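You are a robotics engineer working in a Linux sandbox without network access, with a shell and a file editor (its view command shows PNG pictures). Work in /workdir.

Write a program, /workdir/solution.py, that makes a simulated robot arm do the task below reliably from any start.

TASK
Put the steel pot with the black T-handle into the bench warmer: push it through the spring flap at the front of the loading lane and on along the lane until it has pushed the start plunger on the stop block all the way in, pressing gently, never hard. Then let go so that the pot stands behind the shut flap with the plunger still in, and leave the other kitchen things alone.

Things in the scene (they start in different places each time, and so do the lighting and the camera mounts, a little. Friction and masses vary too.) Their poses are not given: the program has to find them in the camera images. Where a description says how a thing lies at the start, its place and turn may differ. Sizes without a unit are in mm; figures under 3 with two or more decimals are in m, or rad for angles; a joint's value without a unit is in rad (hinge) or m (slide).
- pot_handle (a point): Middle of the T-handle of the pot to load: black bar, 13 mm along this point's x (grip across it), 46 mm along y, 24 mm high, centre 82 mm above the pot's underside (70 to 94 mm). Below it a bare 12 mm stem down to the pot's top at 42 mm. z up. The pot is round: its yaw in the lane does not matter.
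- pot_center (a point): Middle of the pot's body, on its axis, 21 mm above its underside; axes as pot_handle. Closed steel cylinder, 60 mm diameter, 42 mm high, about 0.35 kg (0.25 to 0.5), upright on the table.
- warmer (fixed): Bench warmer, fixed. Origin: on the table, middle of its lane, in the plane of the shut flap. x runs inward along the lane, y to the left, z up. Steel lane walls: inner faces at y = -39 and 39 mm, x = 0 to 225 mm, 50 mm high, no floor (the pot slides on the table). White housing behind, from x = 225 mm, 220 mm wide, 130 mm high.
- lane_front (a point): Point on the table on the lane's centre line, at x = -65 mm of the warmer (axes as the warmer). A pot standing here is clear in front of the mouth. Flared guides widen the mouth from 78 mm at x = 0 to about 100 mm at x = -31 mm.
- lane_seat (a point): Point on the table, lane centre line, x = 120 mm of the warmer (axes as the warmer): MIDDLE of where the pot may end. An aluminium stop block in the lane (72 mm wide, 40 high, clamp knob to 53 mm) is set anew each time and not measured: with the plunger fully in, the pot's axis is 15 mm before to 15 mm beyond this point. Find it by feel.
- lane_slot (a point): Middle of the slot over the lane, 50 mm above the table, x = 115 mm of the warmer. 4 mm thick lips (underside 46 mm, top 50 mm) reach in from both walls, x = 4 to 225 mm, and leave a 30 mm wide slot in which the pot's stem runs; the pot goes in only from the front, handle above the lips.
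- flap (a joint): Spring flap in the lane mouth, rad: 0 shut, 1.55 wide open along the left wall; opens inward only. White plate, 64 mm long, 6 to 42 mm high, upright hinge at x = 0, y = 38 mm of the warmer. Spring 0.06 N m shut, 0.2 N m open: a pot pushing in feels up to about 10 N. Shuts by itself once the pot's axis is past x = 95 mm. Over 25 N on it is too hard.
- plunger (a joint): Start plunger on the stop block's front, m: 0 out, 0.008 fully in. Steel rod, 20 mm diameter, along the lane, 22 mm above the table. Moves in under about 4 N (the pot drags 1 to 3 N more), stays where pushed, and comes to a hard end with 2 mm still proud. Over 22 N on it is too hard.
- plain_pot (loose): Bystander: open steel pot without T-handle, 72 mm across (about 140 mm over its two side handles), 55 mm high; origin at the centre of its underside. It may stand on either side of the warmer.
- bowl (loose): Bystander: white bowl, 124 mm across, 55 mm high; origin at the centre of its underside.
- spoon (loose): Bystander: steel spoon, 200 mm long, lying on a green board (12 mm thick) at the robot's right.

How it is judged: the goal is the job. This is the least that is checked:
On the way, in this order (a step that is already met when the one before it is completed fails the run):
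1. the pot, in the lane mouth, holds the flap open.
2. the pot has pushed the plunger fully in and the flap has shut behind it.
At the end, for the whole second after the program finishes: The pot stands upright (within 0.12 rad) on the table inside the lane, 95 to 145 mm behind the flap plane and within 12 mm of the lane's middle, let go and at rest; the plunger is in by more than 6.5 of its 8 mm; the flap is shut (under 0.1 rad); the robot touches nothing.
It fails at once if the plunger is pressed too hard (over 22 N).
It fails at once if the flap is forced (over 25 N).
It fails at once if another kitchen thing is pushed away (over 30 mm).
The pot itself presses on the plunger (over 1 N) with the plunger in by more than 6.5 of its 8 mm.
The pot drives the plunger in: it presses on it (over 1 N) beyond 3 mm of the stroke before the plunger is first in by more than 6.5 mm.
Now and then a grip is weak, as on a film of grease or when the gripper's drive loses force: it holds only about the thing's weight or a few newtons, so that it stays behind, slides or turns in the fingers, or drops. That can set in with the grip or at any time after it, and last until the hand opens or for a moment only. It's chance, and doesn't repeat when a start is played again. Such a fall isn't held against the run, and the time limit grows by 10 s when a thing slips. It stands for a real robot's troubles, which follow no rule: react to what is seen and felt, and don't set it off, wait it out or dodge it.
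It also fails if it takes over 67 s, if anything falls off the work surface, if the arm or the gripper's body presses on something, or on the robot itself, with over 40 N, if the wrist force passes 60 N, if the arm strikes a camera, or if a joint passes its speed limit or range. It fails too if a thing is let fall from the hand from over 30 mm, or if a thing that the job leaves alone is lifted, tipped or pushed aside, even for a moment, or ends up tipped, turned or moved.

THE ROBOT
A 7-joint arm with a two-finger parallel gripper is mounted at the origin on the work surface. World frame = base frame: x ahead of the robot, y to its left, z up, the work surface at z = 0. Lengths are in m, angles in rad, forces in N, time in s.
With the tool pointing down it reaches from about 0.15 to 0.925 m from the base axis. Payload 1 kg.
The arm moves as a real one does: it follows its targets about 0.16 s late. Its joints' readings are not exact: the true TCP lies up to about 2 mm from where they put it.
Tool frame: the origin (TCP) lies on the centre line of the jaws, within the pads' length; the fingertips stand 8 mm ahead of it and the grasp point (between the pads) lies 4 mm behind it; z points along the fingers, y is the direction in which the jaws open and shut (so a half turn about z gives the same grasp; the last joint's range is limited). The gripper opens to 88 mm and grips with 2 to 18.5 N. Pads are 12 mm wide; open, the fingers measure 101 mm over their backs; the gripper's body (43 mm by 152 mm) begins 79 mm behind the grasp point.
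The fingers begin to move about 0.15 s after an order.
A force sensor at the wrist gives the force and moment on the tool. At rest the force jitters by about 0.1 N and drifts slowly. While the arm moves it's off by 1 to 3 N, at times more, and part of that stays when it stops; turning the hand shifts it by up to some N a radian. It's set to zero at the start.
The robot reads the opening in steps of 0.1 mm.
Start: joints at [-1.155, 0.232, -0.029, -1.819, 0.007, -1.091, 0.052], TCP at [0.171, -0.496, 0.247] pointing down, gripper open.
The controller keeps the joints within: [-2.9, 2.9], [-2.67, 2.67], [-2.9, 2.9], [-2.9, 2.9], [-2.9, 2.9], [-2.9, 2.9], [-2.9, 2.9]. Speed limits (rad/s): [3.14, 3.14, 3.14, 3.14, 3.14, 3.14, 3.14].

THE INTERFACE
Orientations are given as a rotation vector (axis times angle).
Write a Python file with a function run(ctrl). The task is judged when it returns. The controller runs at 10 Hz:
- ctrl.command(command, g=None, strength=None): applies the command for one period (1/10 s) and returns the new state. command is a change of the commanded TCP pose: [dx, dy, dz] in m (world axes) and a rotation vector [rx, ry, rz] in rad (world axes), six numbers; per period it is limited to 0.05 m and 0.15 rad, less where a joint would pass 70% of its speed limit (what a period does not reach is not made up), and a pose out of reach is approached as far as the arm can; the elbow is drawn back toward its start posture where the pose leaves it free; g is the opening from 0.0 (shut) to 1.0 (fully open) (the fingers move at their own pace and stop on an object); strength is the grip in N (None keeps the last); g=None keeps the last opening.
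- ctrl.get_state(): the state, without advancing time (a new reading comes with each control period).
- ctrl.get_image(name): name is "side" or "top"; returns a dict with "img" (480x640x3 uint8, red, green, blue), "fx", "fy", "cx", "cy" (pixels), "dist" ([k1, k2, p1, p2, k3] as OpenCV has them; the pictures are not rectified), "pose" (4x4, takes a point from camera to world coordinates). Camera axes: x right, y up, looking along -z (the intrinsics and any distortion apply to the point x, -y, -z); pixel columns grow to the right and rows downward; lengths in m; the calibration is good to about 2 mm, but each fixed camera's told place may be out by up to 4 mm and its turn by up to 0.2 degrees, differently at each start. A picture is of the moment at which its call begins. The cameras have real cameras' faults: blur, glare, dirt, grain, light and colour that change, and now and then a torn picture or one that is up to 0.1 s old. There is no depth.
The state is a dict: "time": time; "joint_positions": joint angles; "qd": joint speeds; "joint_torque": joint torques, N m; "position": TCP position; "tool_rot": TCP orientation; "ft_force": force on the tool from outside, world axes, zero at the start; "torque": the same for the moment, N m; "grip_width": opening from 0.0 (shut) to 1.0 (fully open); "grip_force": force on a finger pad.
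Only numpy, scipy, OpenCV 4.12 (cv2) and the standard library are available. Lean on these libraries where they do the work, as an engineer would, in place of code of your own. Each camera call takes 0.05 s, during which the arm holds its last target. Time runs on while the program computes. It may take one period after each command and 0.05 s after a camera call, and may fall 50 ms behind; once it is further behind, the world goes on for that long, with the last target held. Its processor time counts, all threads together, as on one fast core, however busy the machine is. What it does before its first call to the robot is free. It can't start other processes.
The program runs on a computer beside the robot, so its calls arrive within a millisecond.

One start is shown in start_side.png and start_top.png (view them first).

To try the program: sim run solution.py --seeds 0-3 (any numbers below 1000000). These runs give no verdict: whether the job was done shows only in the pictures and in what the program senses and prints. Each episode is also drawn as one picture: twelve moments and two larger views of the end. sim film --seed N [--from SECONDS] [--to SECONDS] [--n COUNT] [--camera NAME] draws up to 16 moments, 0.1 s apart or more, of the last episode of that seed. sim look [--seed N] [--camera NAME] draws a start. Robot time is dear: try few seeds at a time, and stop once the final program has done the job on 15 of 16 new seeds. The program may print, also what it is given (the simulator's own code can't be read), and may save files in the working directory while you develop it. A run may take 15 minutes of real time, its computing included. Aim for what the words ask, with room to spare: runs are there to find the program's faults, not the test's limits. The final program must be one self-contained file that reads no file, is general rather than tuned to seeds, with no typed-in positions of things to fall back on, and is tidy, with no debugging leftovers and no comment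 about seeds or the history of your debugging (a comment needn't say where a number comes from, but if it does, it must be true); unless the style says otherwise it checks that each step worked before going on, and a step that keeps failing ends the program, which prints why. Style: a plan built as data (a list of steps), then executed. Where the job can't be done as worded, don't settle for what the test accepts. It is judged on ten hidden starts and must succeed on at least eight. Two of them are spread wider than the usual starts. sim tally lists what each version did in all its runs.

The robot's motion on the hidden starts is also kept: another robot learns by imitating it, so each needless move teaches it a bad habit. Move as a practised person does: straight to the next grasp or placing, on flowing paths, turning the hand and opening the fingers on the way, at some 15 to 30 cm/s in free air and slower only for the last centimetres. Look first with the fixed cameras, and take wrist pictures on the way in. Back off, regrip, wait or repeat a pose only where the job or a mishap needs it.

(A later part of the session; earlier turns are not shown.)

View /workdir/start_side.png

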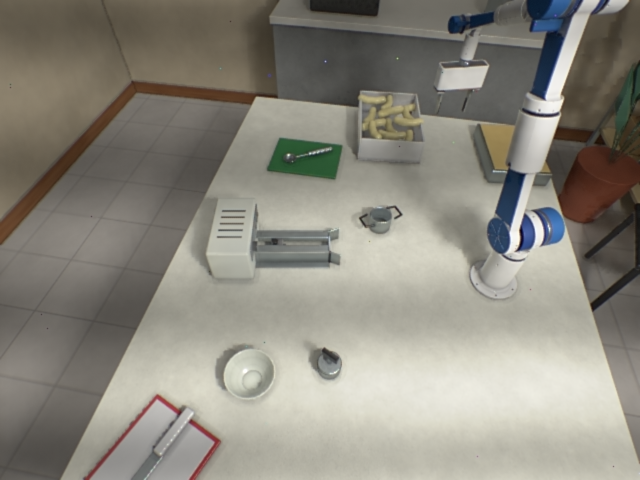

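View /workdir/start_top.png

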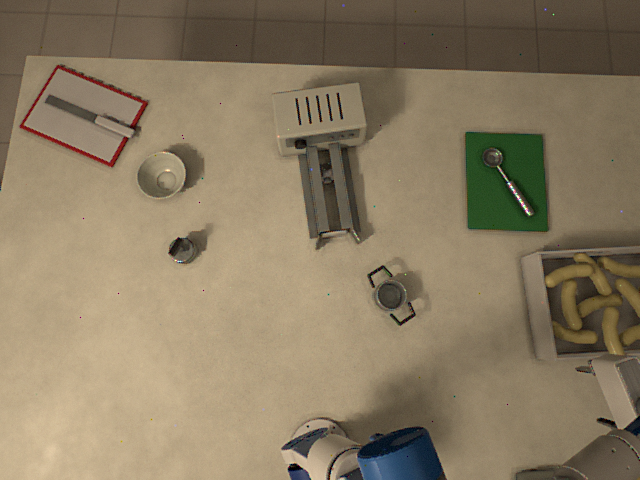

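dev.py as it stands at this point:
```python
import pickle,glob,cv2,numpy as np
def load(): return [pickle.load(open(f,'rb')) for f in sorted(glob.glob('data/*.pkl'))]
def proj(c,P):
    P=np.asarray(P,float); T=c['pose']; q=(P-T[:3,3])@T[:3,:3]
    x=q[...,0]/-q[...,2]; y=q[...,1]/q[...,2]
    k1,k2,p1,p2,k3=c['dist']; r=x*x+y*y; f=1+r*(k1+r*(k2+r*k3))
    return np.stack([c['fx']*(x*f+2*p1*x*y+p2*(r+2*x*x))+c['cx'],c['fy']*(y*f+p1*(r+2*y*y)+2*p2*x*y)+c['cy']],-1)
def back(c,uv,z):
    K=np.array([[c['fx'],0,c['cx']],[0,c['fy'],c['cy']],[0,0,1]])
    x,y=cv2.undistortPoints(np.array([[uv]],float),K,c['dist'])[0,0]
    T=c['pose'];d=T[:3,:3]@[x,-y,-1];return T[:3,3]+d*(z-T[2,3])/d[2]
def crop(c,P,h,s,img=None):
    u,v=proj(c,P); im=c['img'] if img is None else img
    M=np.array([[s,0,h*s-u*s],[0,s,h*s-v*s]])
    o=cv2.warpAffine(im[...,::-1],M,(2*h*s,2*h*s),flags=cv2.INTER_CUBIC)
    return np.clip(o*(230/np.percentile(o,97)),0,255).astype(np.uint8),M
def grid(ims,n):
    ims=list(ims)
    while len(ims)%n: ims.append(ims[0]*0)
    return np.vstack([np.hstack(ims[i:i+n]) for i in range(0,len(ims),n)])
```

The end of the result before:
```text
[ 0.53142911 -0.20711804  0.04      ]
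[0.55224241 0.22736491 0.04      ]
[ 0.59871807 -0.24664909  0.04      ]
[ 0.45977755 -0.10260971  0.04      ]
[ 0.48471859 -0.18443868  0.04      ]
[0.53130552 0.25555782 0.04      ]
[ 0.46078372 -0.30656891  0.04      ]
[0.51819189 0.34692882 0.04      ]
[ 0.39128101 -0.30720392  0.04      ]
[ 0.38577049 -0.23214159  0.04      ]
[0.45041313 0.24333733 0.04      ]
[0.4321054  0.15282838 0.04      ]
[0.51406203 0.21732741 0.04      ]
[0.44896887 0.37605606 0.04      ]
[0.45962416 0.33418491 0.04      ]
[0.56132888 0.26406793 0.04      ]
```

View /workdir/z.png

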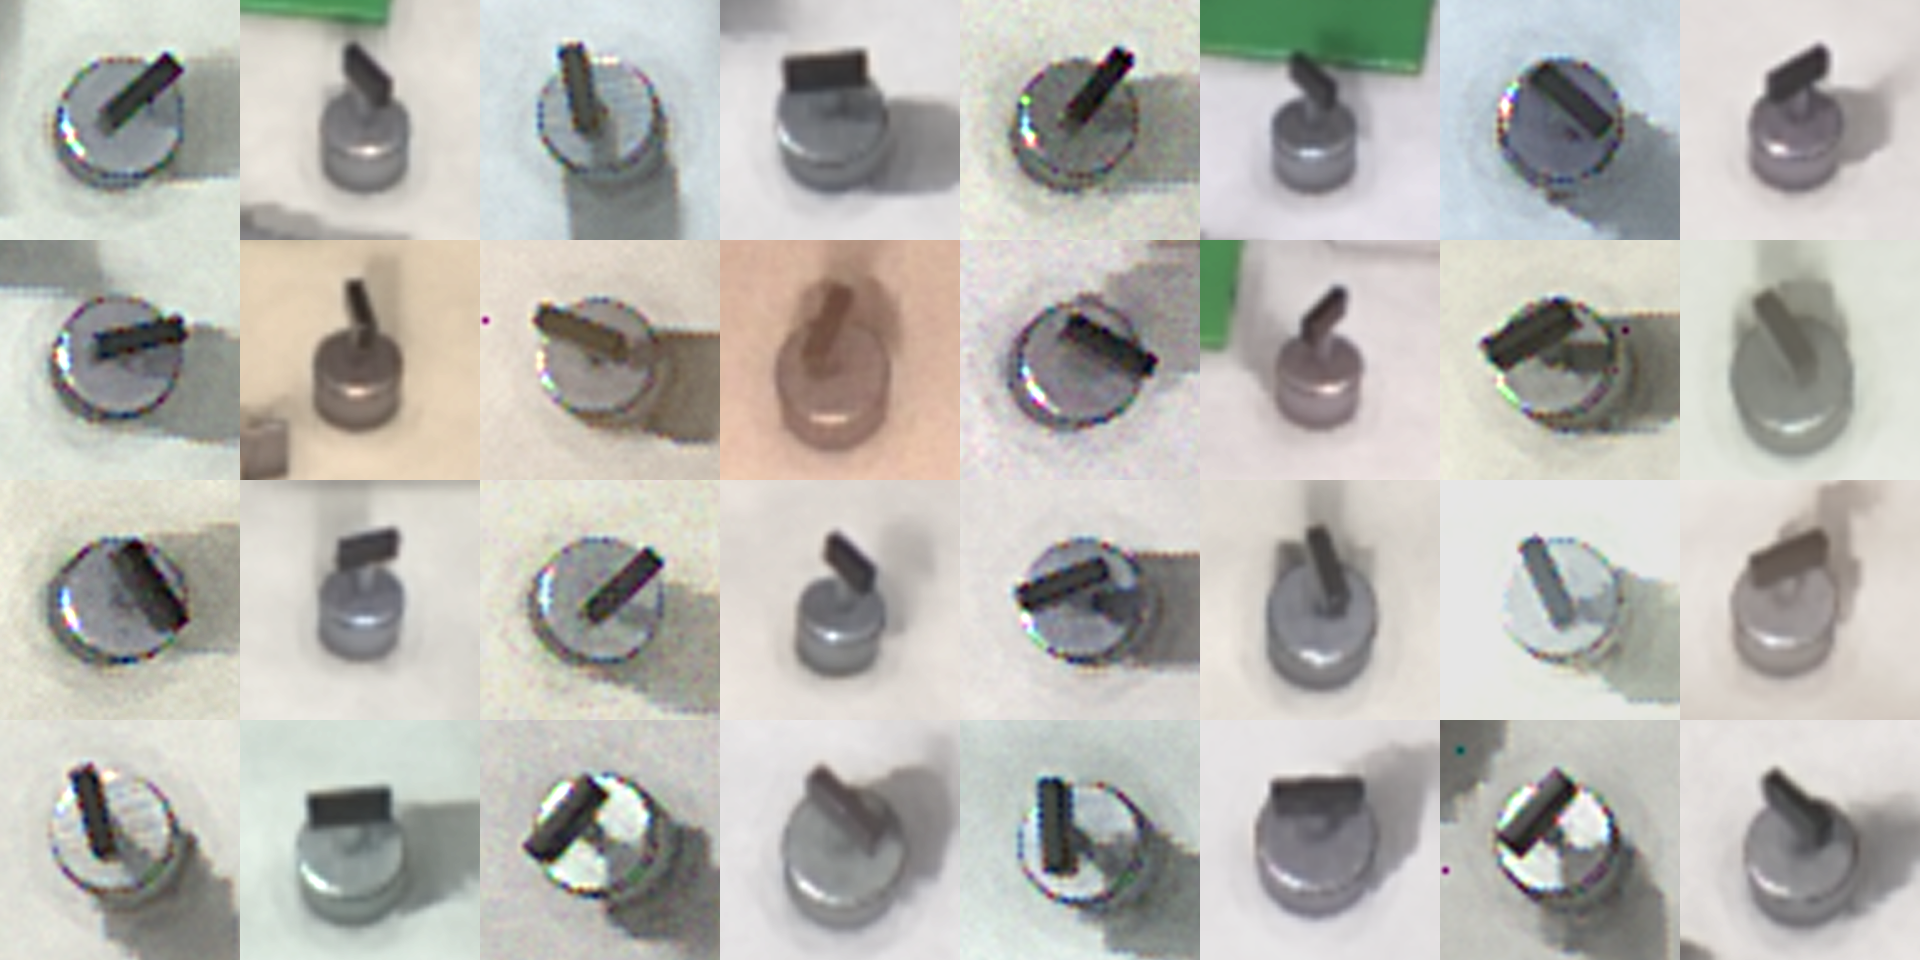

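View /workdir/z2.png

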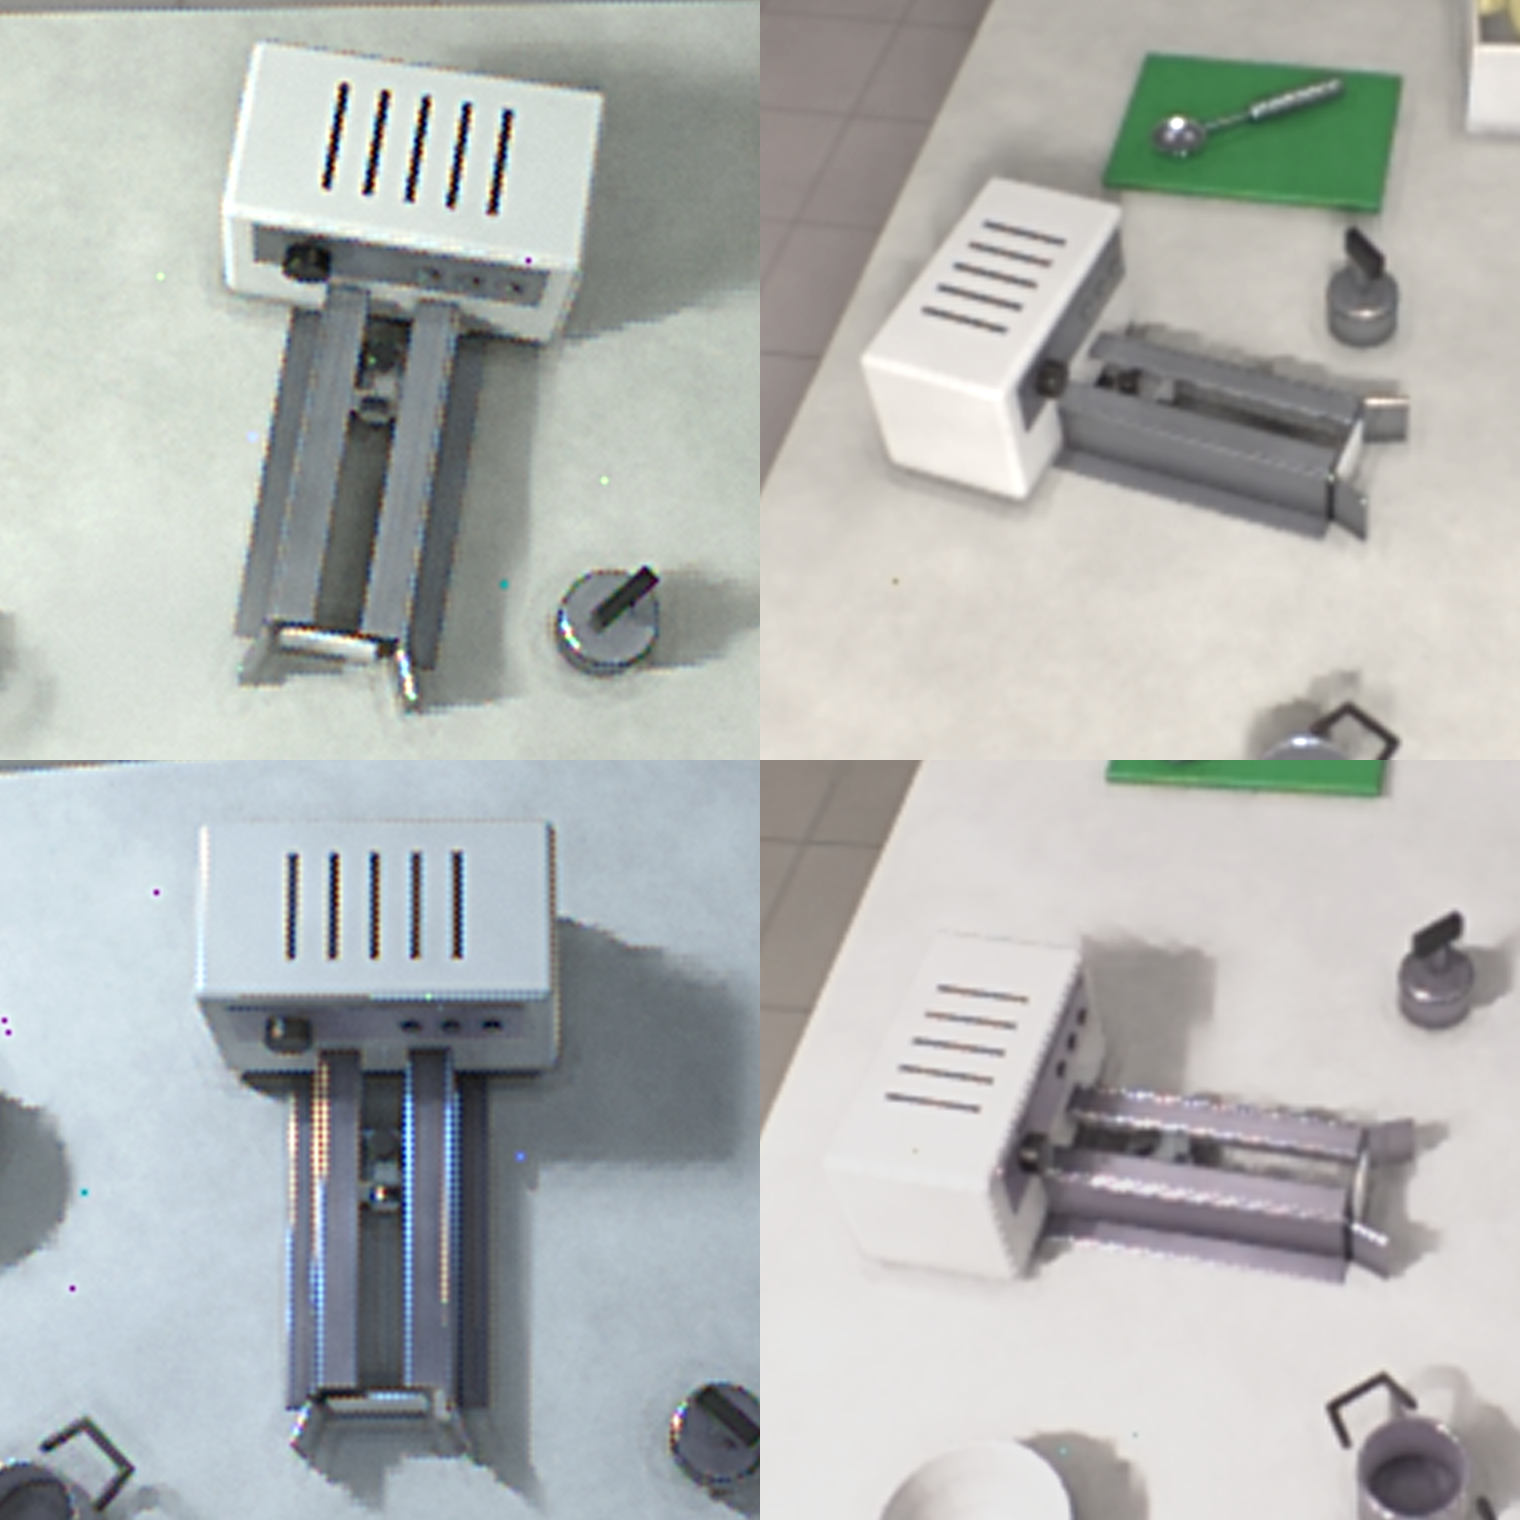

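```bash
cd /workdir; cat > w.py <<'E'
from dev import *
from scipy.optimize import minimize
D=load()
def gray(d,n): return np.log(np.median([c['img'] for c in d[n]],0).astype(np.float32).mean(2)+8)
def samp(c,g,P):
    uv=proj(c,P).astype(np.float32); return cv2.remap(g,uv[...,0],uv[...,1],cv2.INTER_CUBIC)
def rect(c,g,p,z,xs,ys):
    X,Y=np.meshgrid(xs,ys,indexing='ij');cs,sn=np.cos(p[2]),np.sin(p[2])
    return samp(c,g,np.stack([p[0]+cs*X-sn*Y,p[1]+sn*X+cs*Y,X*0+z],-1))
xs=np.arange(-.05,.0501,.002);ys=np.arange(-.07,.0701,.002)
def tmpl(sp,L,xs,ys):
    return -np.outer(1/(1+np.exp((abs(xs)-L/2)/.0012)),sum(np.exp(-.5*((ys-k*sp)/.0025)**2) for k in range(-2,3))).astype(np.float32)
R=[]
for d in D:
    c=d['top'][0];g=gray(d,'top');best=(-1,)
    X=np.arange(-.25,.25,.002);Y=np.arange(-.4,.4,.002)
    for a in np.arange(-.5,.51,.05):
        r=cv2.matchTemplate(rect(c,g,(.75,0,a),.13,X,Y),tmpl(.024,.066,xs,ys),cv2.TM_CCOEFF_NORMED)
        i,j=np.unravel_index(r.argmax(),r.shape)
        u,v=X[i+25],Y[j+35]
        if r.max()>best[0]:best=(r.max(),.75+np.cos(a)*u-np.sin(a)*v,np.sin(a)*u+np.cos(a)*v,a)
    out=[]
    for n in('top','side'):
        c=d[n][0];g=gray(d,n);x2=np.arange(-.045,.0451,.001);y2=np.arange(-.07,.0701,.001)
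        f=lambda p:-np.corrcoef(rect(c,g,p[:3],.13,x2,y2).ravel(),tmpl(p[3],p[4],x2,y2).ravel())[0,1]
        p0=np.r_[best[1:],.024,.066]
        r=minimize(f,p0,method='Nelder-Mead',options=dict(initial_simplex=np.vstack([p0,p0+np.diag([.003,.003,.02,.001,.003])]),xatol=1e-5))
        out.append(r.x)
    print(round(best[0],2),out[0].round(4),((out[1]-out[0])*1e3).round(1));R.append(out)
for k,n in enumerate(('top','side')):
  o=[]
  for z in(0.002,.05,.13):
    A=np.mean([(lambda a:a-a.mean())(rect(d[n][0],gray(d,n),r[k],z,np.arange(.09,-.36,-.0005),np.arange(.14,-.14,-.0005))) for d,r in zip(D,R)],0)
    o.append(cv2.normalize(A,None,0,255,cv2.NORM_MINMAX).astype(np.uint8))
  cv2.imwrite(f'w_{n}.png',np.hstack(o))
pickle.dump(R,open('R.pk','wb'))
E
python3 w.py
```

View /workdir/w_top.png

View /workdir/w_side.png

```text
0.8 [ 0.8038 -0.0946 -0.1956  0.025   0.0691] [-7.5  3.6  2.2 -0.2  0.1]
0.83 [0.8039 0.0927 0.1788 0.025  0.0697] [ 2.3 -5.7  1.5 -0.  -1.3]
0.77 [ 0.8331 -0.0886 -0.1657  0.0251  0.0692] [-0.3  5.1  0.  -0.2  0.1]
0.82 [ 0.7858  0.077  -0.0871  0.0249  0.0692] [ 1.2  1.1  2.3  0.  -0.5]
0.79 [ 0.84   -0.0494  0.0315  0.0251  0.0688] [-1.   0.1 -4.1  0.1  0.2]
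0.78 [ 0.7788 -0.1147 -0.1718  0.0249  0.069 ] [ 3.5  6.4  4.6 -0.1 -0.5]
0.8 [ 0.7947 -0.0208 -0.0482  0.025   0.0689] [ 2.   0.1 -6.3  0.   0.6]
0.77 [ 0.8106  0.007  -0.1072  0.025   0.0694] [ 3.   1.9 -2.1  0.  -0.5]
0.8 [0.8256 0.0677 0.1141 0.025  0.0691] [-2.6 -2.5  0.5  0.1 -0.2]
0.76 [ 0.8253 -0.072   0.112   0.025   0.0688] [-6.3  9.6  2.2 -0.3  0.2]
0.8 [ 0.7807 -0.0284 -0.1427  0.025   0.0687] [-1.5  8.3  2.9 -0.1  0.1]
0.77 [ 0.8021 -0.0992 -0.1858  0.025   0.0689] [ 7.9 -1.5 -2.   0.   0.5]
0.77 [ 0.7737 -0.0334 -0.1277  0.025   0.0692] [2.  1.7 3.4 0.  0.7]
0.76 [ 0.8558  0.0187 -0.0946  0.0251  0.0694] [-6.4 -0.4  1.1 -0.1  0.1]
0.77 [ 0.7625 -0.0502  0.1478  0.025   0.0695] [ 2.6 -3.8 -7.  -0.  -1.3]
0.79 [ 0.8487 -0.1194 -0.1802  0.025   0.0688] [-3.4  1.  -4.9 -0.   0.2]
```

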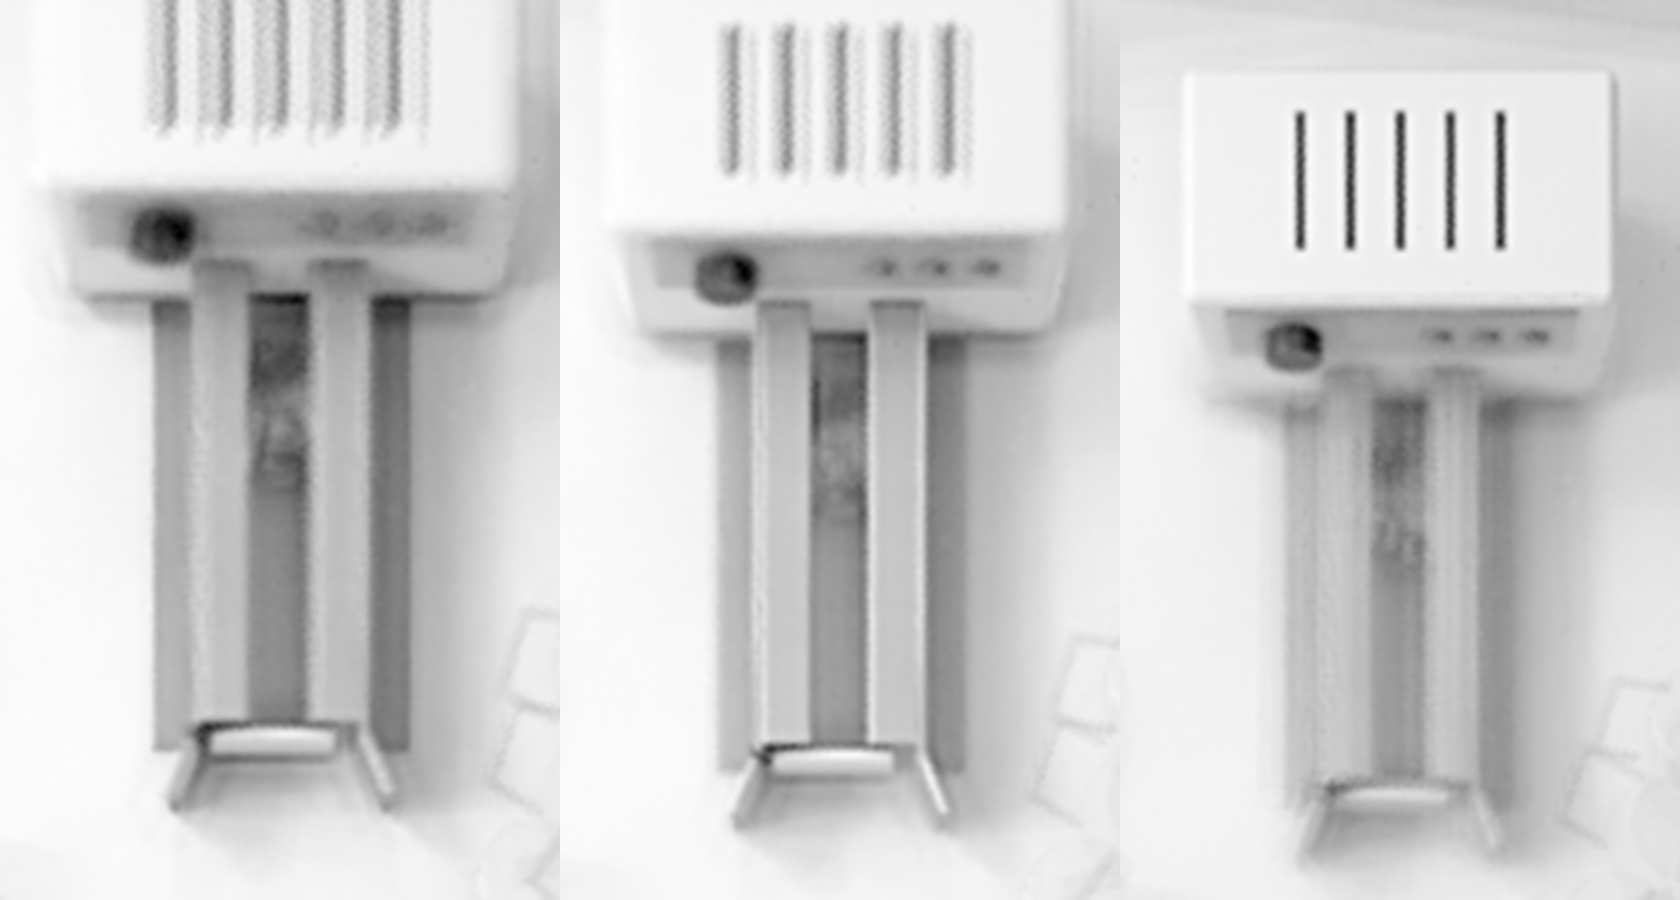

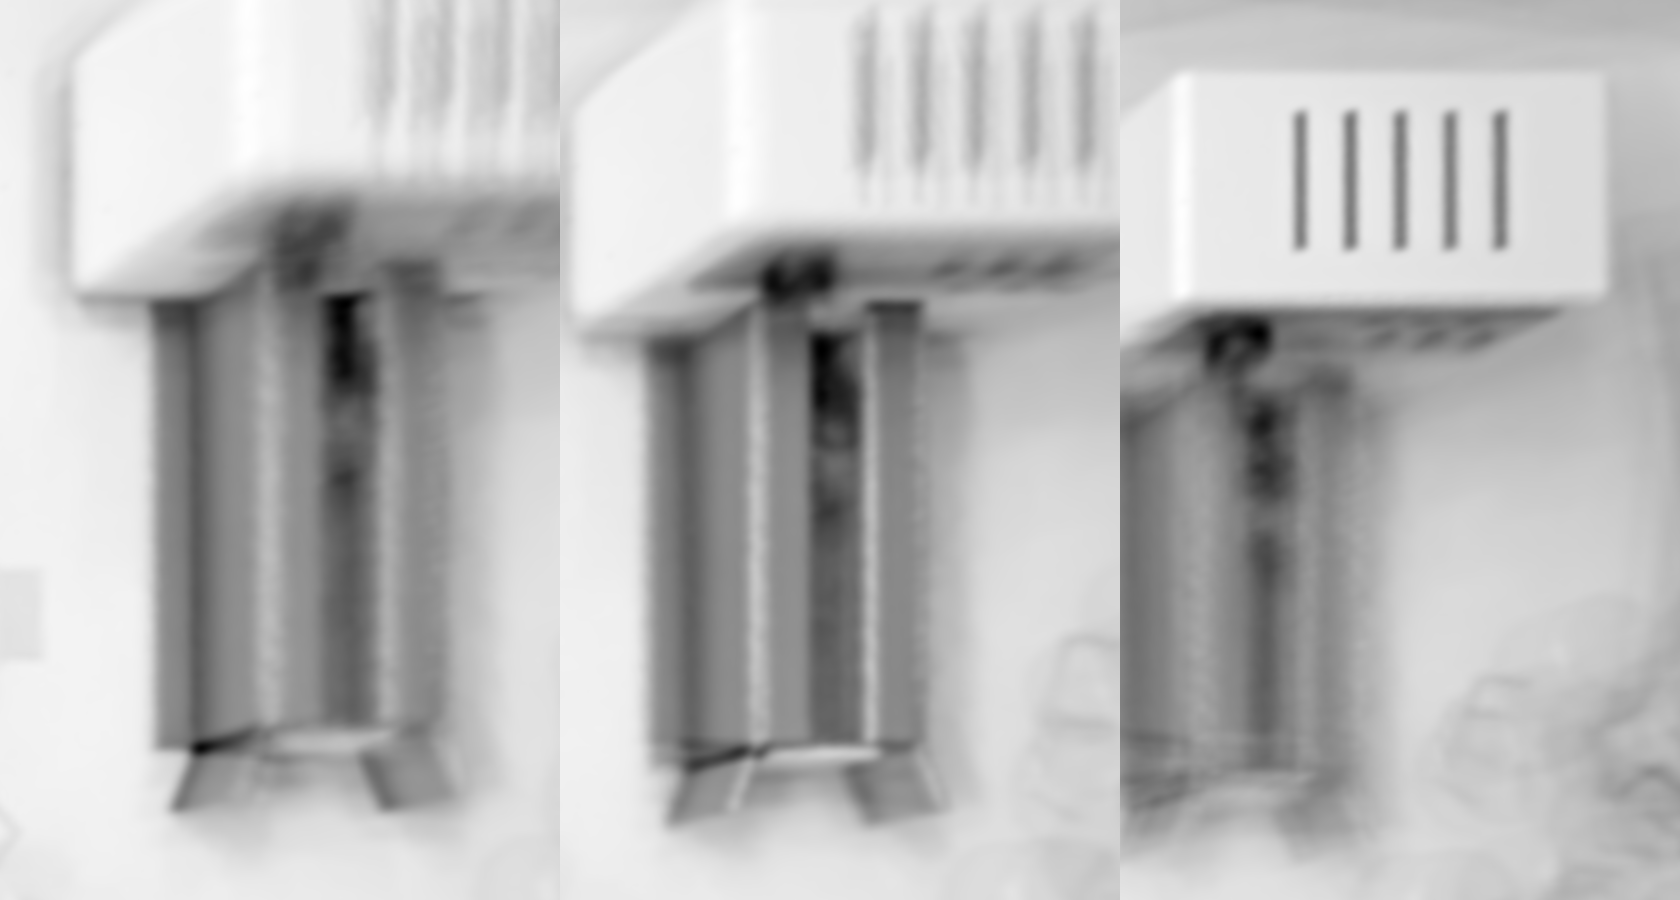

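```bash
cd /workdir; cat > p_head.py <<'E'
"""Load the T-handle pot into the bench warmer and press the start plunger with it.

The two fixed cameras give the poses of the warmer, the pot and the bystanders. The
hand takes the pot across its handle, carries it low round to the lane mouth, turned
so that the jaws lie along the lane, and pushes it in by feel. The job is the list
PLAN at the end of the file; run() executes it.
"""
from collections import namedtuple

import cv2
import numpy as np
from scipy.ndimage import maximum_filter
from scipy.optimize import minimize
from scipy.spatial.transform import Rotation

# Shapes of things (m). Lane coordinates are those of the warmer.
POT_RADIUS, POT_HEIGHT = 0.030, 0.042
HANDLE_SIZE, HANDLE_Z = np.array([0.013, 0.046, 0.024]), 0.082
VENT_X, VENT_Z, VENT_PITCH, VENT_LENGTH = 0.285, 0.130, 0.025, 0.070
LIP_Z, SLOT_HALF, FOOT_HALF, FOOT_Z = 0.050, 0.015, 0.0645, 0.002
WARMER_BOXES = [(-0.033, 0.0, 0.056), (0.0, 0.225, 0.065), (0.225, 0.345, 0.110)]  # x0, x1, half width
BYSTANDERS = [(0.035, 0.055, 0.072), (0.061, 0.055, 0.062)]  # rim radius, rim height, overall radius
WORKSPACE = ((0.15, 0.95), (-0.60, 0.60))
E
cat > p_vis.py <<'E'


# ---------------------------------------------------------------- geometry

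def to_world(pose, points):
    """Points given in the frame of a planar pose (x, y, yaw), in world coordinates."""
    c, s = np.cos(pose[2]), np.sin(pose[2])
    out = np.array(points, float)
    out[..., :2] = out[..., :2] @ np.array([[c, s], [-s, c]]) + pose[:2]
    return out


def to_local(pose, points):
    c, s = np.cos(pose[2]), np.sin(pose[2])
    out = np.array(points, float)
    out[..., :2] = (out[..., :2] - pose[:2]) @ np.array([[c, -s], [s, c]])
    return out


def wrap(angle, period=2 * np.pi):
    return (angle + period / 2) % period - period / 2


def plane(xs, ys, z):
    x, y = np.meshgrid(xs, ys, indexing="ij")
    return np.stack([x, y, np.full_like(x, z)], -1)


def circle(radius, z, count=32):
    a = np.linspace(0, 2 * np.pi, count, endpoint=False)
    return np.stack([radius * np.cos(a), radius * np.sin(a), np.full(count, z)], -1)


def warmer_distance(warmer, points):
    """Distance in the table plane from world points to the warmer's footprint."""
    p = to_local(warmer, points)
    x, y = p[..., 0], np.abs(p[..., 1])
    return np.min([np.hypot(x - np.clip(x, x0, x1), np.maximum(y - half, 0))
                   for x0, x1, half in WARMER_BOXES], axis=0)


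# ---------------------------------------------------------------- vision

class View:
    """Log brightness from one camera; the median of three pictures drops a torn one."""

    def __init__(self, ctrl, name):
        shots = [ctrl.get_image(name) for _ in range(3)]
        a, b, c = (cv2.cvtColor(s["img"], cv2.COLOR_RGB2GRAY) for s in shots)
        median = np.maximum(np.minimum(a, b), np.minimum(np.maximum(a, b), c))
        self.image = cv2.GaussianBlur(np.log(median.astype(np.float32) + 8), (0, 0), 0.6)
        self.camera = shots[0]

    def project(self, points):
        """Pixels of world points (cv2.projectPoints is too slow for whole grids)."""
        cam = self.camera
        pose = np.asarray(cam["pose"])
        q = (points - pose[:3, 3]) @ pose[:3, :3]
        x, y = -q[..., 0] / q[..., 2], q[..., 1] / q[..., 2]
        k1, k2, p1, p2, k3 = cam["dist"]
        r = x * x + y * y
        radial = 1 + r * (k1 + r * (k2 + r * k3))
        u = x * radial + 2 * p1 * x * y + p2 * (r + 2 * x * x)
        v = y * radial + 2 * p2 * x * y + p1 * (r + 2 * y * y)
        return np.stack([cam["fx"] * u + cam["cx"], cam["fy"] * v + cam["cy"]], -1)

    def at(self, pixels):
        grid = pixels.reshape(-1, pixels.shape[-2], 2).astype(np.float32)
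        values = cv2.remap(self.image, grid, None, cv2.INTER_LINEAR, borderMode=cv2.BORDER_REPLICATE)
        return values.reshape(pixels.shape[:-1])

    def sample(self, points):
        return self.at(self.project(points))

    def outline_contrast(self, corners, shifts):
        """Brightness outside minus inside, all round the outline of a convex body,
        with the body moved by each of the pixel shifts."""
        hull = cv2.convexHull(self.project(corners).astype(np.float32))[:, 0]
        sides = np.diff(hull, axis=0, append=hull[:1])
        lengths = np.linalg.norm(sides, axis=1)
        ends = np.cumsum(lengths)
        along = (np.arange(48) + 0.5) / 48 * ends[-1]
        k = np.searchsorted(ends, along)
        tangent = sides[k] / lengths[k, None]
        pixels = hull[k] + tangent * (along - ends[k] + lengths[k])[:, None] + shifts[:, None]
        outward = 1.1 * tangent[:, ::-1] * [1, -1]
        return self.at(pixels + outward) - self.at(pixels - outward)


def refine(score, pose, steps):
    """Local maximum of score(pose): (pose, score)."""
    simplex = np.vstack([pose, pose + np.diag(steps)])
    fit = minimize(lambda p: -score(p), pose, method="Nelder-Mead",
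                   options=dict(initial_simplex=simplex, xatol=5e-4, fatol=5e-4, maxfev=120))
    return fit.x, -fit.fun


def peaks(score, count, spacing):
    """Row and column of the highest local maxima of a score map."""
    rows, cols = np.nonzero(score == maximum_filter(score, spacing))
    best = np.argsort(-score[rows, cols])[:count]
    return list(zip(rows[best], cols[best]))


def turned(kernel, yaw):
    """A square kernel (rows along x, columns along y) turned by yaw about its middle."""
    n = len(kernel)
    matrix = cv2.getRotationMatrix2D(((n - 1) / 2, (n - 1) / 2), np.degrees(yaw), 1)
    return cv2.warpAffine(kernel.astype(np.float32), matrix, (n, n))


def table_grid(cell, z):
    return plane(np.arange(*WORKSPACE[0], cell), np.arange(*WORKSPACE[1], cell), z)


def vent_pattern(grid):
    """The five dark vents on the housing's top, about their middle."""
    x, y = grid[..., 0], grid[..., 1]
    across = sum(np.exp(-0.5 * ((y - k * VENT_PITCH) / 0.003) ** 2) for k in range(-2, 3))
    return -across / (1 + np.exp((np.abs(x) - VENT_LENGTH / 2) / 0.0015))


def find_warmer(views):
    """Pose of the warmer, or None: the vents find it, the lane's edges sharpen the fit."""
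    cell = 0.004
    grid, span = table_grid(cell, VENT_Z), np.arange(-18, 19) * cell
    picture, pattern = views[0].sample(grid), vent_pattern(plane(span, span, 0))
    guesses = []
    for yaw in np.arange(-1.0, 1.01, 0.1):
        match = cv2.matchTemplate(picture, turned(pattern, yaw), cv2.TM_CCOEFF_NORMED)
        _, best, _, (col, row) = cv2.minMaxLoc(match)
        guesses.append((best, *grid[row + 18, col + 18, :2], yaw))
    vents = np.array(max(guesses)[1:])

    patch = plane(np.arange(-0.044, 0.045, 0.002), np.arange(-0.068, 0.069, 0.002), VENT_Z)
    pattern = vent_pattern(patch).ravel()
    xs = np.linspace(0.01, 0.13, 25) - VENT_X
    edges = [(SLOT_HALF, LIP_Z), (-SLOT_HALF, LIP_Z), (FOOT_HALF, FOOT_Z), (-FOOT_HALF, FOOT_Z)]
    outer, inner = (np.array([[(x, y + np.sign(y) * d, z) for x in xs] for y, z in edges])
                    for d in (0.0025, -0.0025))
    poses = []
    for view, seen in zip(views, (slice(None), slice(2, 3))):  # from the side, only the near foot is crisp
        def vent_score(p):
            return np.corrcoef(view.sample(to_world(p, patch)).ravel(), pattern)[0, 1]

        def lane_score(p):
            step = view.sample(to_world(p, outer[seen])) - view.sample(to_world(p, inner[seen]))
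            return vent_score(p) + 0.3 * np.tanh(step / 0.4).mean()

        nearby = [vents + [0, dy, 0] for dy in np.arange(-0.012, 0.0121, 0.003)]
        pose, match = refine(vent_score, max(nearby, key=vent_score), [0.003, 0.002, 0.03])
        if match > 0.55:
            vents, _ = refine(lane_score, pose, [0.001, 0.001, 0.005])
            poses.append([*to_world(vents, [-VENT_X, 0]), vents[2]])
    return np.mean(poses, axis=0) if poses else None


HANDLE_CORNERS = (np.array(list(np.ndindex(2, 2, 2))) - 0.5) * HANDLE_SIZE + [0, 0, HANDLE_Z]
BODY_CORNERS = np.vstack([circle(POT_RADIUS, 0.001), circle(POT_RADIUS, POT_HEIGHT - 0.001)])


def pot_scores(view, pose, shifts=np.zeros((1, 2))):
    """How well the outlines of an upright pot's handle and body show, 0 to 1, per pixel shift."""
    handle = view.outline_contrast(to_world(pose, HANDLE_CORNERS), shifts)
    body = view.outline_contrast(to_world(pose, BODY_CORNERS), shifts)
    return 0.6 * np.tanh(handle / 0.25).mean(1) + 0.4 * np.tanh(np.abs(body) / 0.2).mean(1)


def search_pot(view, guess, reach, yaws):
    """Best (score, pose) of the pot on a 2 mm grid around a guessed pose."""
    span = np.arange(-reach, reach + 1e-6, 0.002)
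    moves = plane(span, span, 0).reshape(-1, 3)
    centre = np.array([guess[0], guess[1], HANDLE_Z])
    shifts = view.project(centre + moves) - view.project(centre)
    scores = np.array([pot_scores(view, guess + [0, 0, yaw], shifts) for yaw in yaws])
    i, k = np.unravel_index(scores.argmax(), scores.shape)
    return scores[i, k], guess + moves[k] + [0, 0, yaws[i]]


def fit_pot(view, guess):
    return refine(lambda p: pot_scores(view, p)[0], guess, [0.0015, 0.0015, 0.06])


def handle_candidates(view, warmer):
    """Poses of the dark bars of the handle's size that the top camera sees."""
    cell = 0.003
    grid, span = table_grid(cell, HANDLE_Z), np.arange(-12, 13) * cell
    picture = view.sample(grid)
    x, y = np.meshgrid(span, span, indexing="ij")
    bar = (np.abs(x) < 0.005) & (np.abs(y) < 0.020)
    rims = [(np.abs(x - d) < 0.003) & (np.abs(y) < 0.020) for d in (-0.0135, 0.0135)]
    rims.append((np.abs(x) < 0.005) & (np.abs(np.abs(y) - 0.0315) < 0.003))
    kernels = [rim / rim.sum() - bar / bar.sum() for rim in rims]
    yaws = np.arange(12) * np.pi / 12
    response = np.array([np.min([cv2.filter2D(picture, -1, turned(k, yaw)) for k in kernels], axis=0)
                         for yaw in yaws])
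    best = np.where(warmer_distance(warmer, grid) > 0.015, response.max(0), -1)
    return [np.array([*grid[i, j, :2], yaws[response[:, i, j].argmax()]]) for i, j in peaks(best, 16, 9)]


def find_pot(views, warmer):
    """Pose of the pot on the open table (yaw: across the handle), or None."""
    top, side = views
    found = []
    for guess in handle_candidates(top, warmer):
        top_score, top_pose = search_pot(top, guess, 0.006, [-0.13, 0, 0.13])
        side_score, side_pose = search_pot(side, top_pose, 0.014, [0])
        found.append((top_score + side_score, top_pose, side_pose))
    _, top_pose, side_pose = max(found, key=lambda f: f[0])
    (top_pose, top_score), (side_pose, side_score) = fit_pot(top, top_pose), fit_pot(side, side_pose)
    if top_score + side_score < POT_SEEN * 2:
        return None
    return top_pose + [0.45, 0.4, 0.2] * (side_pose - top_pose)


def find_bystanders(views, warmer, pot):
    """Centre and overall radius of the plain pot and of the bowl, found by their rims."""
    cell, found = 0.003, []
    for rim_radius, rim_z, radius in BYSTANDERS:
        grid = table_grid(cell, rim_z)
        span = np.arange(-24, 25) * cell
        offset = span[:, None] + 1j * span
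        ring = np.exp(-0.5 * ((np.abs(offset) - rim_radius) / cell) ** 2)
        ring = ring / ring.sum() * np.exp(2j * np.angle(offset))
        votes = []
        for view in views:
            picture = view.sample(grid)
            slope = cv2.Sobel(picture, -1, 0, 1) + 1j * cv2.Sobel(picture, -1, 1, 0)
            edge = slope ** 2 / (np.abs(slope) ** 2 + 0.05)  # doubled angle: either polarity counts
            vote = cv2.filter2D(edge.real, -1, ring.real) + cv2.filter2D(edge.imag, -1, ring.imag)
            votes.append(maximum_filter(vote, 3))
        free = (warmer_distance(warmer, grid) > rim_radius) & (
            np.linalg.norm(grid[..., :2] - pot[:2], axis=-1) > rim_radius + POT_RADIUS)
        score = np.where(free, np.min(votes, axis=0), 0)
        spot = np.unravel_index(score.argmax(), score.shape)
        if score[spot] > RIM_SEEN:
            found.append((grid[spot][:2], radius))
    return found
E
cat > tv.py <<'E'
from dev import *
import time
cv2.setNumThreads(1)
exec(open('p_head.py').read()+"POT_SEEN=0;RIM_SEEN=0\n"+open('p_vis.py').read().replace("    _, top_pose, side_pose = max(found","    print('  ',np.sort([f[0] for f in found])[::-1][:3].round(2),end='')\n    _, top_pose, side_pose = max(found").replace("    if top_score + side","    print(round(top_score,2),round(side_score,2),((side_pose-top_pose)*1e3).round(0),end='')\n    if top_score + side").replace("        if score[spot] >","        print(' rim',round(float(score[spot]),2),end='')\n        if score[spot] >").replace("    return np.mean(poses","    print(((np.array(poses[1])-poses[0])*1e3).round(0),end='')\n    return np.mean(poses"))
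class C:
    def __init__(s,d): s.d=d;s.i=0
    def get_image(s,n): s.i+=1; return s.d[n][s.i%3]
o=[];o2=[]
for d in load():
    c=C(d);t=[time.process_time()];V=[View(c,'top'),View(c,'side')]
    w=find_warmer(V);t.append(time.process_time());p=find_pot(V,w);t.append(time.process_time());b=find_bystanders(V,w,p);t.append(time.process_time())
    print(' t',np.diff(t).round(2),w.round(3),to_local(w,p[:2]).round(3))
    for n in('top','side'):
        im,M=crop(d[n][0],[p[0],p[1],.04],24,5)
        for K in(HANDLE_CORNERS,BODY_CORNERS):
            cv2.polylines(im,[cv2.convexHull((proj(d[n][0],to_world(p,K))@M[:,:2].T+M[:,2]).astype(np.int32))],True,(0,0,255))
        o.append(im)
    im=d['top'][0]['img'][...,::-1].copy()
    for cc,r in b: cv2.polylines(im,[proj(d['top'][0],circle(r,.055)+[*cc,0]).astype(np.int32)],True,(0,0,255))
    cv2.polylines(im,[proj(d['top'][0],to_world(w,[[0,.015,.05],[.225,.015,.05],[.225,-.015,.05],[0,-.015,.05]])).round().astype(np.int32)],True,(0,255,255))
    o2.append(im[50:330,90:520])
cv2.imwrite('z.png',grid(o[-32:],8));cv2.imwrite('z2.png',grid(o2[-16:],4))
E
OMP_NUM_THREADS=1 OPENBLAS_NUM_THREADS=1 python3 tv.py
```

View /workdir/z.png

View /workdir/z2.png

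```text
[-7.  3.  3.]   [1.78 1.09 0.9 ]0.9 0.89 [ -7.   3. -22.] rim 0.56 rim 0.64 t [0.17 0.32 0.13] [ 0.52  -0.038 -0.195] [ 0.044 -0.165]
[ 2. -6.  1.]   [1.63 1.11 1.06]0.81 0.83 [ 1. -7. 32.] rim 0.63 rim 0.63 t [0.08 0.35 0.17] [0.524 0.039 0.178] [0.066 0.178]
[-1.  4.  4.]   [1.74 1.2  1.01]0.91 0.84 [  2.   7. -51.] rim 0.61 rim 0.6 t [0.12 0.25 0.11] [ 0.552 -0.04  -0.163] [ 0.082 -0.194]
[ 1. -1.  8.]   [1.68 1.04 1.03]0.82 0.88 [ 0.  0. 30.] rim 0.57 rim 0.57 t [0.09 0.28 0.12] [ 0.502  0.102 -0.085] [-0.022 -0.209]
[-1. -2.  8.]   [1.73 0.96 0.94]0.89 0.86 [-3. -1. 20.] rim 0.59 rim 0.63 t [0.1  0.28 0.12] [ 0.555 -0.06   0.037] [-0.072 -0.123]
[ 3.  3. 13.]   [1.3  0.96 0.94]0.76 0.63 [  2.   3. 153.] rim 0.66 rim 0.58 t [0.12 0.36 0.14] [ 0.5   -0.064 -0.166] [-0.019  0.324]
[  2.   4. -13.]   [1.75 0.98 0.85]0.9 0.88 [-0.  3. 32.] rim 0.61 rim 0.61 t [0.12 0.35 0.15] [ 0.511 -0.005 -0.053] [-0.034 -0.305]
[3. 2. 1.]   [1.49 1.   0.96]0.87 0.64 [  2.  -0. -47.] rim 0.62 rim 0.59 t [0.12 0.43 0.19] [ 0.529  0.039 -0.108] [-0.042  0.311]
[-2. -6. 14.]   [1.7  0.97 0.85]0.91 0.91 [ -3.  -4. 104.] rim 0.55 rim 0.61 t [0.17 0.35 0.09] [0.541 0.032 0.12 ] [-0.19  -0.324]
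[-6.  5. 16.]   [1.77 1.04 0.95]0.88 0.9 [ -3.   8. -40.] rim 0.59 rim 0.55 t [0.13 0.37 0.15] [ 0.539 -0.1    0.116] [-0.167 -0.112]
[-2.  6.  9.]   [1.49 0.98 0.93]0.77 0.79 [  -5.    5. -216.] rim 0.55 rim 0.58 t [0.16 0.39 0.16] [ 0.498  0.016 -0.14 ] [-0.079  0.221]
[ 8. -4.  8.]   [1.48 1.06 0.96]0.72 0.77 [ 7. -2. 17.] rim 0.5 rim 0.53 t [0.15 0.36 0.14] [ 0.526 -0.048 -0.183] [-0.124  0.182]
[ 2. -1. 10.]   [1.62 1.09 1.06]0.81 0.84 [ 0. -0. 32.] rim 0.53 rim 0.67 t [0.15 0.37 0.15] [ 0.492  0.003 -0.127] [-0.    0.22]
[-7. -4. 12.]   [1.55 1.02 0.96]0.85 0.71 [-5. -3. 35.] rim 0.5 rim 0.6 t [0.16 0.36 0.15] [ 0.569  0.043 -0.088] [-0.148  0.323]
[ 2. -4.  0.]   [1.58 1.07 0.86]0.78 0.82 [ 2. -5.  2.] rim 0.51 rim 0.58 t [0.15 0.38 0.15] [ 0.482 -0.093  0.145] [0.04  0.425]
[-4. -2. 12.]   [1.6  1.12 1.03]0.82 0.8 [ -3.   1. -39.] rim 0.57 rim 0.66 t [0.14 0.38 0.16] [ 0.566 -0.069 -0.175] [-0.063  0.33 ]
```

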